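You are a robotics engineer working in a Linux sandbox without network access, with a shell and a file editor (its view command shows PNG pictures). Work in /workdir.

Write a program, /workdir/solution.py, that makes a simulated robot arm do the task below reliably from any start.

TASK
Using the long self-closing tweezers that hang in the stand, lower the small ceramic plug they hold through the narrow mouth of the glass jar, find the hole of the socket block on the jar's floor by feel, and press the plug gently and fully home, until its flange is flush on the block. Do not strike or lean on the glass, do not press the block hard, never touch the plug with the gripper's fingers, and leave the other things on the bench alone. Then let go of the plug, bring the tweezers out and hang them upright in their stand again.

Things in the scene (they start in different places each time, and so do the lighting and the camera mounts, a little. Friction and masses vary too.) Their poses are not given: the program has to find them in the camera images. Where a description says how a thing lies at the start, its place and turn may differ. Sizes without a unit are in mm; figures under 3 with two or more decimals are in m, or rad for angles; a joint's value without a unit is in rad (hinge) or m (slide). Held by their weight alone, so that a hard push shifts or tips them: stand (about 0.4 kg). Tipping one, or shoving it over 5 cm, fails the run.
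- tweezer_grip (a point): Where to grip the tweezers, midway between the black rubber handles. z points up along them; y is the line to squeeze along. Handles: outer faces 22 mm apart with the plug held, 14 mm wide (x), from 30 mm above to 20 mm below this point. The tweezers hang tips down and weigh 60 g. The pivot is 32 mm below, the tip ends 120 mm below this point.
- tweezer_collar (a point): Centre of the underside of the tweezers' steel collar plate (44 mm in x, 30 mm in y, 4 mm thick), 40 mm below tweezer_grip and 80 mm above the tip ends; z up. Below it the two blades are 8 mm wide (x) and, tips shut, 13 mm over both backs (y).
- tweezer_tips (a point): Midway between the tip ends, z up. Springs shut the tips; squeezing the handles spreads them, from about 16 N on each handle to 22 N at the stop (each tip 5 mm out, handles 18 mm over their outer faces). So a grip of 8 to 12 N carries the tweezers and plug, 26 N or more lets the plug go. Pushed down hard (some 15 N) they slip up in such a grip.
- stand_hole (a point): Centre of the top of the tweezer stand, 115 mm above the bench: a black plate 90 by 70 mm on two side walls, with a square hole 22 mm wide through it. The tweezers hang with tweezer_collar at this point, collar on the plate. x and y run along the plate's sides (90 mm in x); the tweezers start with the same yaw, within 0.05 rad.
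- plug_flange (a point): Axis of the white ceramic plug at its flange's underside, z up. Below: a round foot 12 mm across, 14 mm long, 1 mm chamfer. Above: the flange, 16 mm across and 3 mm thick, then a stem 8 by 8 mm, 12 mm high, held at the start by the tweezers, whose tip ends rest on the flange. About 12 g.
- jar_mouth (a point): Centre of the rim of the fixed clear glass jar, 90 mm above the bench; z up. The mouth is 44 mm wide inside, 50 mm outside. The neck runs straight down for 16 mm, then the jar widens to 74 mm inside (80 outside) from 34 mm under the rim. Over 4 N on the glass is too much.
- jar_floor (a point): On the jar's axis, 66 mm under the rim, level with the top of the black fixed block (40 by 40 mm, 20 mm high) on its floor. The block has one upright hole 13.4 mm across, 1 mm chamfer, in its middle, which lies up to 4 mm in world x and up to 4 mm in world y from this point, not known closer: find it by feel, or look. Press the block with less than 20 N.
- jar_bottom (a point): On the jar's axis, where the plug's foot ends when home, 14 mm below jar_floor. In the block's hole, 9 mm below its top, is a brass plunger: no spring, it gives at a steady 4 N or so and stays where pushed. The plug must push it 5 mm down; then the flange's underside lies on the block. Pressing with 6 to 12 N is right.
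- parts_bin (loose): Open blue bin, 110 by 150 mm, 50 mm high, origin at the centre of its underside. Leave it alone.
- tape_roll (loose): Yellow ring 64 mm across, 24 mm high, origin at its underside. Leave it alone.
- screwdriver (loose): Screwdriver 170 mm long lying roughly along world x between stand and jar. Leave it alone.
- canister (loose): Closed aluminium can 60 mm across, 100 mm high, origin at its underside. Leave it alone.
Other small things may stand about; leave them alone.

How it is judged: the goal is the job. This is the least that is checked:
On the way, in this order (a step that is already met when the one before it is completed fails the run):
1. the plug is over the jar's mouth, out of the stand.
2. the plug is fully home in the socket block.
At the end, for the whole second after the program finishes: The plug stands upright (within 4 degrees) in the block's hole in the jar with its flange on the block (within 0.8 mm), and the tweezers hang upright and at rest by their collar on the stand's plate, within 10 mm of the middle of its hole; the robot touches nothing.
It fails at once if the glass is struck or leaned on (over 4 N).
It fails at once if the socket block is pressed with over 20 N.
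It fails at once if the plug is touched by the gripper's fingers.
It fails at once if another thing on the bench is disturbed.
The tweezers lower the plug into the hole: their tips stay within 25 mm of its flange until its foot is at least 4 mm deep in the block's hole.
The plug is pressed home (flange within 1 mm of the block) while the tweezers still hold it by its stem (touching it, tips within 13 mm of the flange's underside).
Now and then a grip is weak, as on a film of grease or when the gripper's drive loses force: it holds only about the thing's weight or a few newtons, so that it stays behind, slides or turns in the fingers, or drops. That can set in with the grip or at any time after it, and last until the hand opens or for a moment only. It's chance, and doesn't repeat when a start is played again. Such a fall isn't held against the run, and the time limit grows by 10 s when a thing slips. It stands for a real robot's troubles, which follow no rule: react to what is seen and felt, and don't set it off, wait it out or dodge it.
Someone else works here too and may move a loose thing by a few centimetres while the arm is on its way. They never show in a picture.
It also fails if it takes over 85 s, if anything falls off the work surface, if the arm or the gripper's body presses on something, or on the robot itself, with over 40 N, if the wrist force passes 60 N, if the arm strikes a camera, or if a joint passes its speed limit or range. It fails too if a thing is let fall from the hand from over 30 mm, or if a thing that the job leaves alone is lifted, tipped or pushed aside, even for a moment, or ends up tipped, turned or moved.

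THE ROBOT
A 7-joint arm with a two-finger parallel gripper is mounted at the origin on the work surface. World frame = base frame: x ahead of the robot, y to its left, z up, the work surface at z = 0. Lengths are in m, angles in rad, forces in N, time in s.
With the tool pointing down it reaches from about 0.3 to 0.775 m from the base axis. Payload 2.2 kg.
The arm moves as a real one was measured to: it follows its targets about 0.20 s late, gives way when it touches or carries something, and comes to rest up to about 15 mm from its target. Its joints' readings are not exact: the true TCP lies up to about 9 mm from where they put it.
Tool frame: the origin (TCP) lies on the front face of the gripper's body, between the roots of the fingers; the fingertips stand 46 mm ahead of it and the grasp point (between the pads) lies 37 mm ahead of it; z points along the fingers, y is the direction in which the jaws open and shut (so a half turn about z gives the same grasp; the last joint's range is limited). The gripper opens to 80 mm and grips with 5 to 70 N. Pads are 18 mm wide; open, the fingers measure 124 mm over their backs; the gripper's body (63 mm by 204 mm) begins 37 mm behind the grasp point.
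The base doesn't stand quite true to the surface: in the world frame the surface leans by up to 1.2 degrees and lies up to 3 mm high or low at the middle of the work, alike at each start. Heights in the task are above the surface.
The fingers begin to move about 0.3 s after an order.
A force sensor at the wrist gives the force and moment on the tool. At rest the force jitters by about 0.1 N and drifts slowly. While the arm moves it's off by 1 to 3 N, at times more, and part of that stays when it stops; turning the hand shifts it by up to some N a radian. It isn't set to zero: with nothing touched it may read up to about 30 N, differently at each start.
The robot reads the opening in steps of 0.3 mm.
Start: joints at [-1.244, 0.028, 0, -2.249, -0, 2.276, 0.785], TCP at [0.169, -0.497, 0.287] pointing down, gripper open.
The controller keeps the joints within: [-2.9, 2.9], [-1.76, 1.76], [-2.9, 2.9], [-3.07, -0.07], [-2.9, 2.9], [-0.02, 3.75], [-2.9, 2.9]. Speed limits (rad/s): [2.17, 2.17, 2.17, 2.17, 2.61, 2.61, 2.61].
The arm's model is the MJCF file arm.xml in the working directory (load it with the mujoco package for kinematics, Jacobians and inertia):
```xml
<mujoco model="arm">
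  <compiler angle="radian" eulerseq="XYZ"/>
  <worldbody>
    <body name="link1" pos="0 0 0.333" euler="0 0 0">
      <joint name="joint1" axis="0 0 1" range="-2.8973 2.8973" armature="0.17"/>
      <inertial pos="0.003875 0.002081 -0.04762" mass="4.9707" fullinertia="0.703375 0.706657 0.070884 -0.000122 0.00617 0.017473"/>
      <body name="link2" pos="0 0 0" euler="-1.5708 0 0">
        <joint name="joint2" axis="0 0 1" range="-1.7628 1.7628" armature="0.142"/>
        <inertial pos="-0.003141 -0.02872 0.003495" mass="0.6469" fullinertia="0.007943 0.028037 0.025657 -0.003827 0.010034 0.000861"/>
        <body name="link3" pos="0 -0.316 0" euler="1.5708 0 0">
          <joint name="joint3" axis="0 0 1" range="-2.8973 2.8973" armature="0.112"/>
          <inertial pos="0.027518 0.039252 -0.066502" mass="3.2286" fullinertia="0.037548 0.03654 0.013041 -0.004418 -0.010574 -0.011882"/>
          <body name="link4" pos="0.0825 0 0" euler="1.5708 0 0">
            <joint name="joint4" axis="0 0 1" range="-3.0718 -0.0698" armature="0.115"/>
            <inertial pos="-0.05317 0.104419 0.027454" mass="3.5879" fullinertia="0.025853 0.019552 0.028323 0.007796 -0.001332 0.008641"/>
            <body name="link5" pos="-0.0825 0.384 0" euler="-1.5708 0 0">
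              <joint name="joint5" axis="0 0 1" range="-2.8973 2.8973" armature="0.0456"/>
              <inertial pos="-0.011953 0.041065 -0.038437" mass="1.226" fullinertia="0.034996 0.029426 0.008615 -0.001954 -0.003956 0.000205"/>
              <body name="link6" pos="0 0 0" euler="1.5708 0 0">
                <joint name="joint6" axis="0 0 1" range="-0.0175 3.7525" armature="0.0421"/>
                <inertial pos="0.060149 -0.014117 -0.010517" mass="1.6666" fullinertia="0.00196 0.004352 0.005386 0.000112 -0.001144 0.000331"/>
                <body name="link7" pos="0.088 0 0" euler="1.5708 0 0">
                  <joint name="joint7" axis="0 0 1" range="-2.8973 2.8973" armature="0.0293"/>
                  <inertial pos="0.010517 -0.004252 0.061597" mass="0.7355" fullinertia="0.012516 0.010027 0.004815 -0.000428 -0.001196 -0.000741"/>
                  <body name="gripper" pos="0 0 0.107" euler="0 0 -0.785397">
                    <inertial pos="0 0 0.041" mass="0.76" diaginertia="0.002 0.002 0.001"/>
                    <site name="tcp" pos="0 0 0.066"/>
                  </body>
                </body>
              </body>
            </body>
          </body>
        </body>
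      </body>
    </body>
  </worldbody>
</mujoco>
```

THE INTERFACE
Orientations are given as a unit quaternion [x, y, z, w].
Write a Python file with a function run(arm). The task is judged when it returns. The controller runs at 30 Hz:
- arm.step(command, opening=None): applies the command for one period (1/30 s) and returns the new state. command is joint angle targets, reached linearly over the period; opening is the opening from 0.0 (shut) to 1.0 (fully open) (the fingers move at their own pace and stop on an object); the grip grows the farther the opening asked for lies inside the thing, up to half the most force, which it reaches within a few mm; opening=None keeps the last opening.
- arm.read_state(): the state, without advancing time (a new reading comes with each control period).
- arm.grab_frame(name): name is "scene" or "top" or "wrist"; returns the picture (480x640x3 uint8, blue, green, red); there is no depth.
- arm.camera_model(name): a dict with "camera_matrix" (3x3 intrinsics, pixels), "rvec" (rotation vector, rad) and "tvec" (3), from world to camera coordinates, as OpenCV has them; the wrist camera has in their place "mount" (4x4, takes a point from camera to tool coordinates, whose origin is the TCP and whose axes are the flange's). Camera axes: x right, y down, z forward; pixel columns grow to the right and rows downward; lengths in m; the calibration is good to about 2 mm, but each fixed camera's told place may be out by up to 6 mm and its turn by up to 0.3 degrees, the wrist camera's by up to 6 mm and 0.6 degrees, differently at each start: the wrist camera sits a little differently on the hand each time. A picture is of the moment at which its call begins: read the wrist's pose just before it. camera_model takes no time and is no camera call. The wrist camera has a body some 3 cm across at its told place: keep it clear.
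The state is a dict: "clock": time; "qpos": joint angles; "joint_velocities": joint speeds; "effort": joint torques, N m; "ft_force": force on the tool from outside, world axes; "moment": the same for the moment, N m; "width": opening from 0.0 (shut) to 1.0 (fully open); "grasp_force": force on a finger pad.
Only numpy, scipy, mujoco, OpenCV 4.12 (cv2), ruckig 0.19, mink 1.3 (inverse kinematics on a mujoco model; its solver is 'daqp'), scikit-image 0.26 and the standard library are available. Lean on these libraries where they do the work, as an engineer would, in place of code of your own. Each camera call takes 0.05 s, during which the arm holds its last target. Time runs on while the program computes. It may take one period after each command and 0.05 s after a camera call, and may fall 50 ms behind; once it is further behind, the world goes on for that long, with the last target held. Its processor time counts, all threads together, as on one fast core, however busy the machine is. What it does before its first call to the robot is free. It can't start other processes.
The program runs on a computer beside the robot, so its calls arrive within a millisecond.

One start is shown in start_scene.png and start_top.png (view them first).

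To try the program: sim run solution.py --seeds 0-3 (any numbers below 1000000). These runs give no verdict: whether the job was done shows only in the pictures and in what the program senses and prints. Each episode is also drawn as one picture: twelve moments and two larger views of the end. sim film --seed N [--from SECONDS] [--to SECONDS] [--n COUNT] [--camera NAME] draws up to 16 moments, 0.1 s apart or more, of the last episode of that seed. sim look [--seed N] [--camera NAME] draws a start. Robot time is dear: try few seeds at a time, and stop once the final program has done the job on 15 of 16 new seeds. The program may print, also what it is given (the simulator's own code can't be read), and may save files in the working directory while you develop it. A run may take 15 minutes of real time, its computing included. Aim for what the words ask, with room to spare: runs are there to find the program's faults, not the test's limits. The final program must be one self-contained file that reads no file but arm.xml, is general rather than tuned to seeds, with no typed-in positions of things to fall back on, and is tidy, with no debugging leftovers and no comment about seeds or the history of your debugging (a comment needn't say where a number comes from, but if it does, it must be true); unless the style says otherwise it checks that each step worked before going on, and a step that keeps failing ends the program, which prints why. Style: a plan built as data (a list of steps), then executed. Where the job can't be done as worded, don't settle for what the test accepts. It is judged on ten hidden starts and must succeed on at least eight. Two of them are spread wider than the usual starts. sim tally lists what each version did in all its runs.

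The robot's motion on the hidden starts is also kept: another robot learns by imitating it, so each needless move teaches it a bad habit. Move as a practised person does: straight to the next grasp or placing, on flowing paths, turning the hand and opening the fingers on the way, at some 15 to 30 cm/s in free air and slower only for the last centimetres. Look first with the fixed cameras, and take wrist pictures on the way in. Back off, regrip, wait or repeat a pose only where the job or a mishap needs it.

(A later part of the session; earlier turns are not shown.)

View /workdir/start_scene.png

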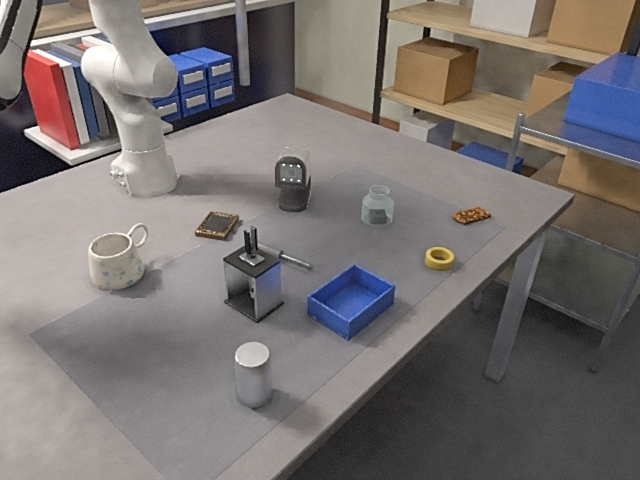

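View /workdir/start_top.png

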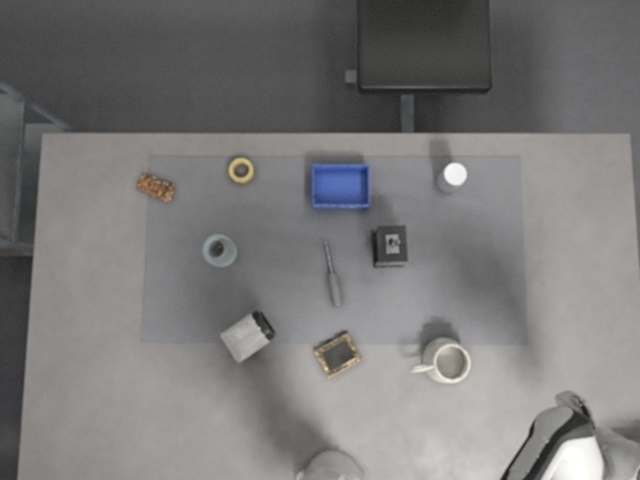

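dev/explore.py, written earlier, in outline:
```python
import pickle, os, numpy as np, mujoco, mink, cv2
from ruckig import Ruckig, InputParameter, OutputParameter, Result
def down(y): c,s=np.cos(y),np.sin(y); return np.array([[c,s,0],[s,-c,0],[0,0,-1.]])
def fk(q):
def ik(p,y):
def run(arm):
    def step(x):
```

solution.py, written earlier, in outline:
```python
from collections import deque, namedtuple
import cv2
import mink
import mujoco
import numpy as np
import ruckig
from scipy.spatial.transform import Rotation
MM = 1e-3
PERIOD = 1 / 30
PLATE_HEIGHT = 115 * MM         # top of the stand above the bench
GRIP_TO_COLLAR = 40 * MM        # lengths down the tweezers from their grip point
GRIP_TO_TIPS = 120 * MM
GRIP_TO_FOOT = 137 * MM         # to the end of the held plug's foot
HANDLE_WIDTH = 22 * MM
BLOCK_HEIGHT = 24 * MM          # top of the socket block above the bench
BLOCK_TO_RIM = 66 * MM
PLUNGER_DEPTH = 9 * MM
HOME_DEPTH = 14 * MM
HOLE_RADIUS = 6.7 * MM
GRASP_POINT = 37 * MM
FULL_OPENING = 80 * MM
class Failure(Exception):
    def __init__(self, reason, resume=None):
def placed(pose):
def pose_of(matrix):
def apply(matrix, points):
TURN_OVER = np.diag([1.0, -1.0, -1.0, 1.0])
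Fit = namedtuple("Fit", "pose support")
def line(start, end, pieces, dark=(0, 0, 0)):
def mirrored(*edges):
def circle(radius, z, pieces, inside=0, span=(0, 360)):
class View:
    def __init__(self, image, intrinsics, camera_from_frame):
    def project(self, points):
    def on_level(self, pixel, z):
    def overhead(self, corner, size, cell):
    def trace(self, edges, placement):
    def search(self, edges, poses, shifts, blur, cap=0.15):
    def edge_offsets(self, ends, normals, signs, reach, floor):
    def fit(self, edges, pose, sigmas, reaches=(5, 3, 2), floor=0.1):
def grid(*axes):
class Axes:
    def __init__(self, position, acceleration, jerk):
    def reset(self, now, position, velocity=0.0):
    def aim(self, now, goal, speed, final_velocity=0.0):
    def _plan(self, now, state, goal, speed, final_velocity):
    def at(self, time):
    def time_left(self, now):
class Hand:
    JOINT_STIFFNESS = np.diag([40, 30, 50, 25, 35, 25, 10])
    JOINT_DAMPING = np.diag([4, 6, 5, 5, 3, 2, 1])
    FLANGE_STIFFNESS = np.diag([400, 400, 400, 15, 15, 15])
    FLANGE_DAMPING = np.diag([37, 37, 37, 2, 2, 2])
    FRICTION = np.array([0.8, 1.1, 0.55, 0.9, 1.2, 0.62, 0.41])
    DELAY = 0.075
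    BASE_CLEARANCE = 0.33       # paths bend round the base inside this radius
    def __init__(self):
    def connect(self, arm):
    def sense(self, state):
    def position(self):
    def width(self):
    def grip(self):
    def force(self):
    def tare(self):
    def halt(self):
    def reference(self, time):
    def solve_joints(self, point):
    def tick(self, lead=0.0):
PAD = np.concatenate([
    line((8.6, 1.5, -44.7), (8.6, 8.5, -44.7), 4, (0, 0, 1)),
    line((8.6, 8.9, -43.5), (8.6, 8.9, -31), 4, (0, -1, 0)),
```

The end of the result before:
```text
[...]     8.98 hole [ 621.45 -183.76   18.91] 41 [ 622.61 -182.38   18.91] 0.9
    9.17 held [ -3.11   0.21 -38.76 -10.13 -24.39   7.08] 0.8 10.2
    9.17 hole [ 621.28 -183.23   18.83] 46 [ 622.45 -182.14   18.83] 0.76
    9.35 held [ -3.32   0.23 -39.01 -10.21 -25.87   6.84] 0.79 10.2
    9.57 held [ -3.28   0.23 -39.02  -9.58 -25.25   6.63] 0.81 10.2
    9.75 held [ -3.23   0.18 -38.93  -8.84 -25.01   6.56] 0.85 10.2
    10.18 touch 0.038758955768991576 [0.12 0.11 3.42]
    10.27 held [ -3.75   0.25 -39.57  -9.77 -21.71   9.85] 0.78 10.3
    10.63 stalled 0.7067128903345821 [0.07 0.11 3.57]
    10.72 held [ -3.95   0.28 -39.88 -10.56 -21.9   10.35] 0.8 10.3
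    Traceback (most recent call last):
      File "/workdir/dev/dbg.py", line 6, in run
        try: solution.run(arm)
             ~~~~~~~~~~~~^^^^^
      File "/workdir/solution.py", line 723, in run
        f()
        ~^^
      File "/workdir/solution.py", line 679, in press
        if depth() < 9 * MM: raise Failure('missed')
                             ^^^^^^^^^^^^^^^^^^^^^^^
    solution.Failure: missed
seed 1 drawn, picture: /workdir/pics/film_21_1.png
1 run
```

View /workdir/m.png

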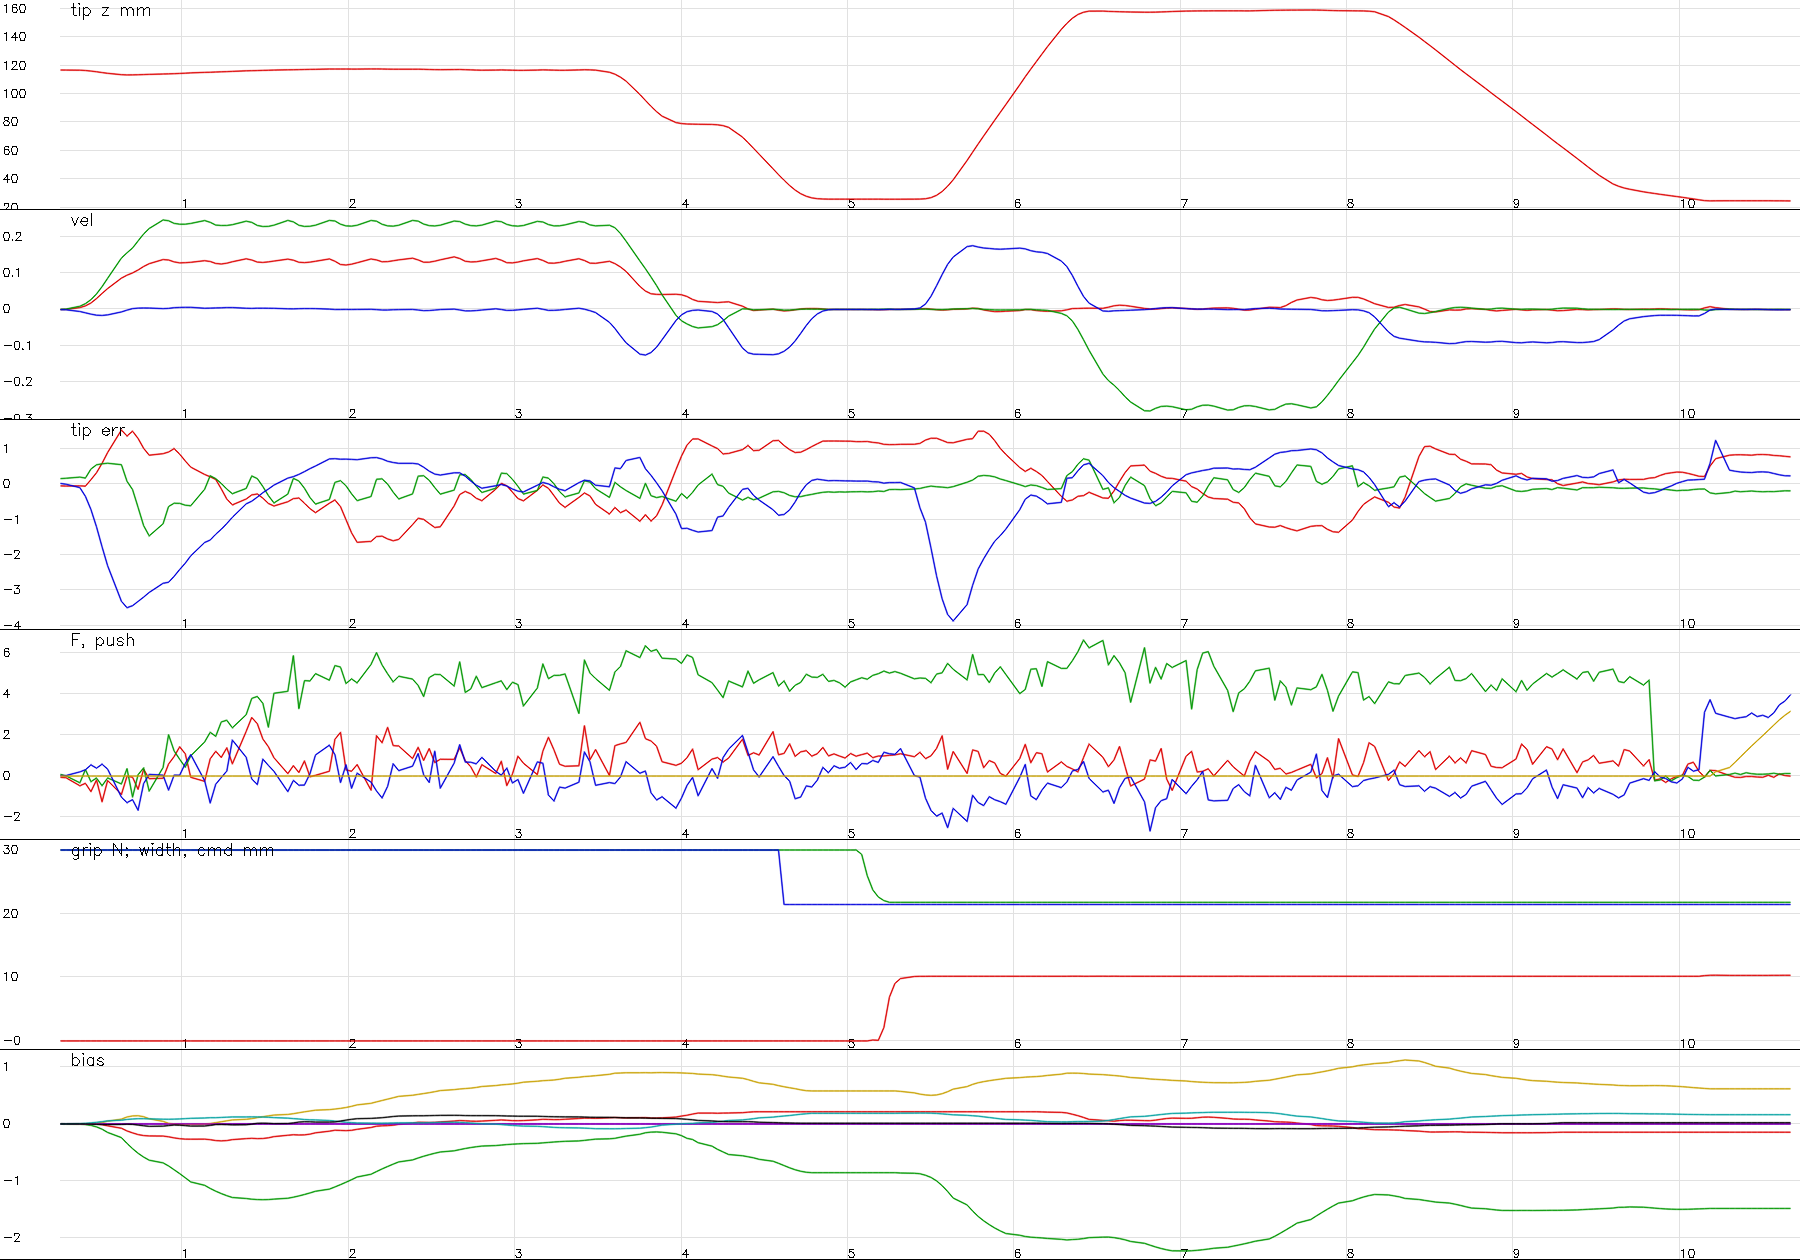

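```bash
cd /workdir; cat > dev/lib.py <<'E'
import sys,pickle,time; sys.path.insert(0,'dev'); sys.path.insert(0,'.')
from solution import *
from explore import fk
np.set_printoptions(precision=2,suppress=True,linewidth=170)
def load(fn):
    d=pickle.load(open(fn,'rb')); m=d['cams']['wrist']; K=m['camera_matrix']; P=[p for p in d['pics'] if p[0]=='wrist']
    mount=calibrate_mount(P[0][2],K,TURN_OVER@m['mount'],P[0][1]['width']*.08).pose; out=[]
    for _,s,img in P:
        p,R=fk(s['qpos']); T=np.eye(4); T[:3,:3]=R@TURN_OVER[:3,:3]; T[:3,3]=p
        out.append((s['clock'],View(img,K,np.linalg.inv(T@mount)),View(img,K,np.linalg.inv(mount)),T,s))
    return out
def near_t(F,t): return min(F,key=lambda f:abs(f[0]-t))
def draw(v,items,z=4,box=(130,400,235,385)):
    im=cv2.resize(v.image,None,fx=z,fy=z,interpolation=cv2.INTER_CUBIC)
    for edges,pose,col in items:
      for a,b in (v.trace(edges,placed(pose))[0]+.5)*z-.5: 
        cv2.line(im,tuple(((a*.8+b*.2)*16).astype(int)),tuple(((b*.8+a*.2)*16).astype(int)),col,1,cv2.LINE_AA,4)
    return im[box[0]*z:box[1]*z,box[2]*z:box[3]*z]
E
python - <<'E'
import sys; sys.path.insert(0,'dev')
from lib import *
F=load('data/r_1.pkl'); held=np.array([-3.2,.2,-38.9,-10,-25,7])/1e3; H=np.array([621.4,-183.5,18.8])/1e3
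ims=[]
for t in (8.6,9.1,10.6):
    f=near_t(F,t); im=draw(f[1],[(np.concatenate([COLLAR,HANDLES,TIPS,PLUG]),pose_of(f[3]@placed(held)),(0,0,255)),(circle(7.7,0,12),H,(0,255,0))],6,(160,380,232,337)); ims.append(im)
cv2.imwrite('m.png',np.hstack(ims))
E
```

View /workdir/m.png

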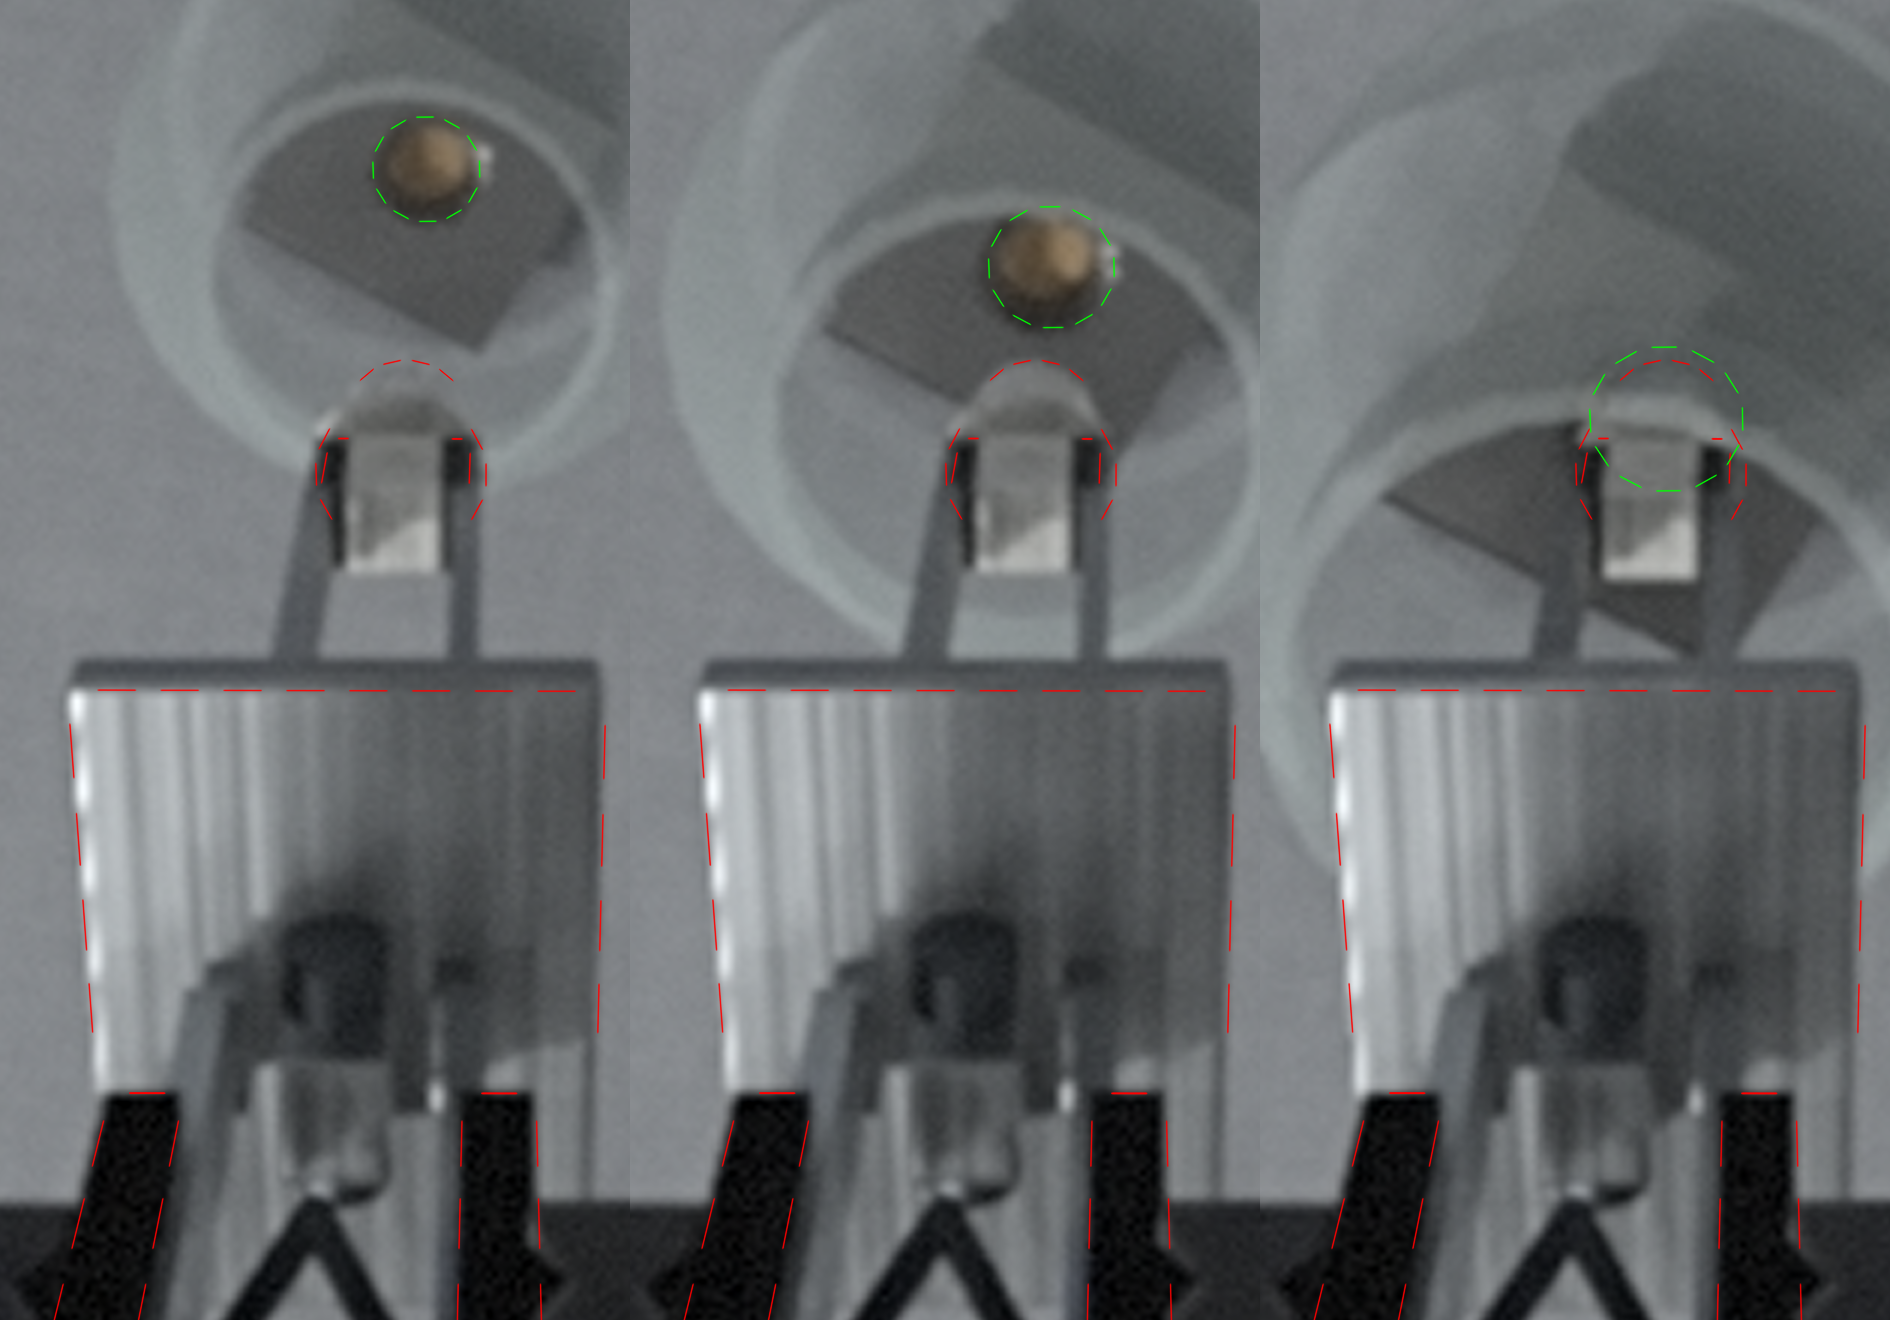

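```bash
cd /workdir; python - <<'E'
import sys; sys.path.insert(0,'dev')
from lib import *
F=load('data/r_1.pkl'); ims=[]
for t in (9.17,9.35,9.57,9.75,10.27,10.7):
    f=near_t(F,t); im=draw(f[1],[],9,(195,275,265,335)); ims.append(cv2.convertScaleAbs(im,alpha=2.6,beta=-170)); print(f[0],f[3][:3,3]*1e3,pose_of(f[3])[3:]*1e3)
cv2.imwrite('m.png',np.vstack([np.hstack(ims[:3]),np.hstack(ims[3:])]))
d=pickle.load(open('data/r_1.pkl','rb'))
for l in d['log'][-24:]: print(round(l[2]['clock'],2),l[2]['ft_force']-l[3][2],l[2]['moment']*100,fk(l[2]['qpos'])[0]*1e3)
E
```

View /workdir/m.png

```text
9.1167 [ 621.98 -185.3   248.52] [254.45   0.61   0.54]
9.3 [ 621.68 -185.13  232.01] [254.39   0.44   0.46]
9.5167 [ 621.37 -184.53  212.67] [253.32   0.19   0.32]
9.7 [ 621.38 -184.52  202.83] [253.3   -0.53  -0.09]
10.2167 [ 621.76 -184.62  194.72] [253.32  -1.63  -0.74]
10.6667 [ 621.79 -184.55  194.63] [253.43  -1.72  -0.7 ]
9.85 [-0.2  -0.23  0.22] [ -4.86  13.61 -20.96] [ 621.5  -184.56  199.84]
9.88 [-0.13 -0.19 -0.04] [ -3.57  12.78 -20.74] [ 621.54 -184.57  199.3 ]
9.92 [-0.31 -0.   -0.12] [ -4.34  12.45 -20.85] [ 621.58 -184.57  198.78]
9.95 [-0.13 -0.23 -0.28] [ -4.97  12.71 -21.74] [ 621.59 -184.58  198.23]
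9.98 [-0.01 -0.08 -0.33] [ -4.89  12.94 -21.08] [ 621.6  -184.6   197.71]
10.02 [ 0.04  0.04 -0.14] [ -4.48  12.69 -21.42] [ 621.6  -184.58  197.16]
10.05 [ 0.59 -0.02  0.43] [ -4.97  13.54 -21.33] [ 621.57 -184.58  196.6 ]
10.08 [ 0.68 -0.2   0.24] [ -4.7   12.43 -21.92] [ 621.54 -184.57  196.01]
10.12 [ 0.23 -0.21  0.32] [ -4.47  12.83 -20.47] [ 621.51 -184.56  195.41]
10.15 [-0.04 -0.05  3.11] [ -0.44  22.62 -20.99] [ 621.5  -184.56  194.82]
10.18 [0.28 0.28 3.72] [  6.12  23.49 -20.34] [ 621.65 -184.62  194.68]
10.22 [0.26 0.01 3.06] [  9.51  28.37 -20.89] [ 621.76 -184.62  194.72]
10.3 [0.03 0.08 2.87] [  8.67  30.25 -21.29] [ 621.81 -184.58  194.75]
10.33 [-0.06  0.14  2.8 ] [  7.42  30.07 -20.78] [ 621.82 -184.55  194.74]
10.37 [-0.07  0.08  2.85] [  8.13  29.81 -21.01] [ 621.82 -184.56  194.75]
10.4 [-0.02  0.16  2.9 ] [  7.45  29.44 -21.62] [ 621.82 -184.55  194.75]
10.43 [-0.02  0.12  3.07] [  7.63  30.03 -21.15] [ 621.82 -184.54  194.74]
10.47 [-0.04  0.09  2.9 ] [  7.34  29.85 -21.16] [ 621.83 -184.55  194.76]
10.5 [-0.05  0.09  2.96] [  7.35  29.94 -21.1 ] [ 621.83 -184.56  194.76]
10.53 [0.04 0.1  2.86] [  8.22  29.65 -20.42] [ 621.82 -184.55  194.74]
10.57 [-0.06  0.14  3.08] [  7.82  30.37 -20.77] [ 621.81 -184.56  194.72]
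10.6 [0.11 0.09 3.48] [  8.07  30.36 -19.72] [ 621.81 -184.55  194.69]
10.63 [0.03 0.13 3.66] [  7.97  31.02 -20.86] [ 621.81 -184.54  194.65]
10.67 [-0.    0.13  3.96] [  7.66  29.87 -21.55] [ 621.79 -184.55  194.63]
```

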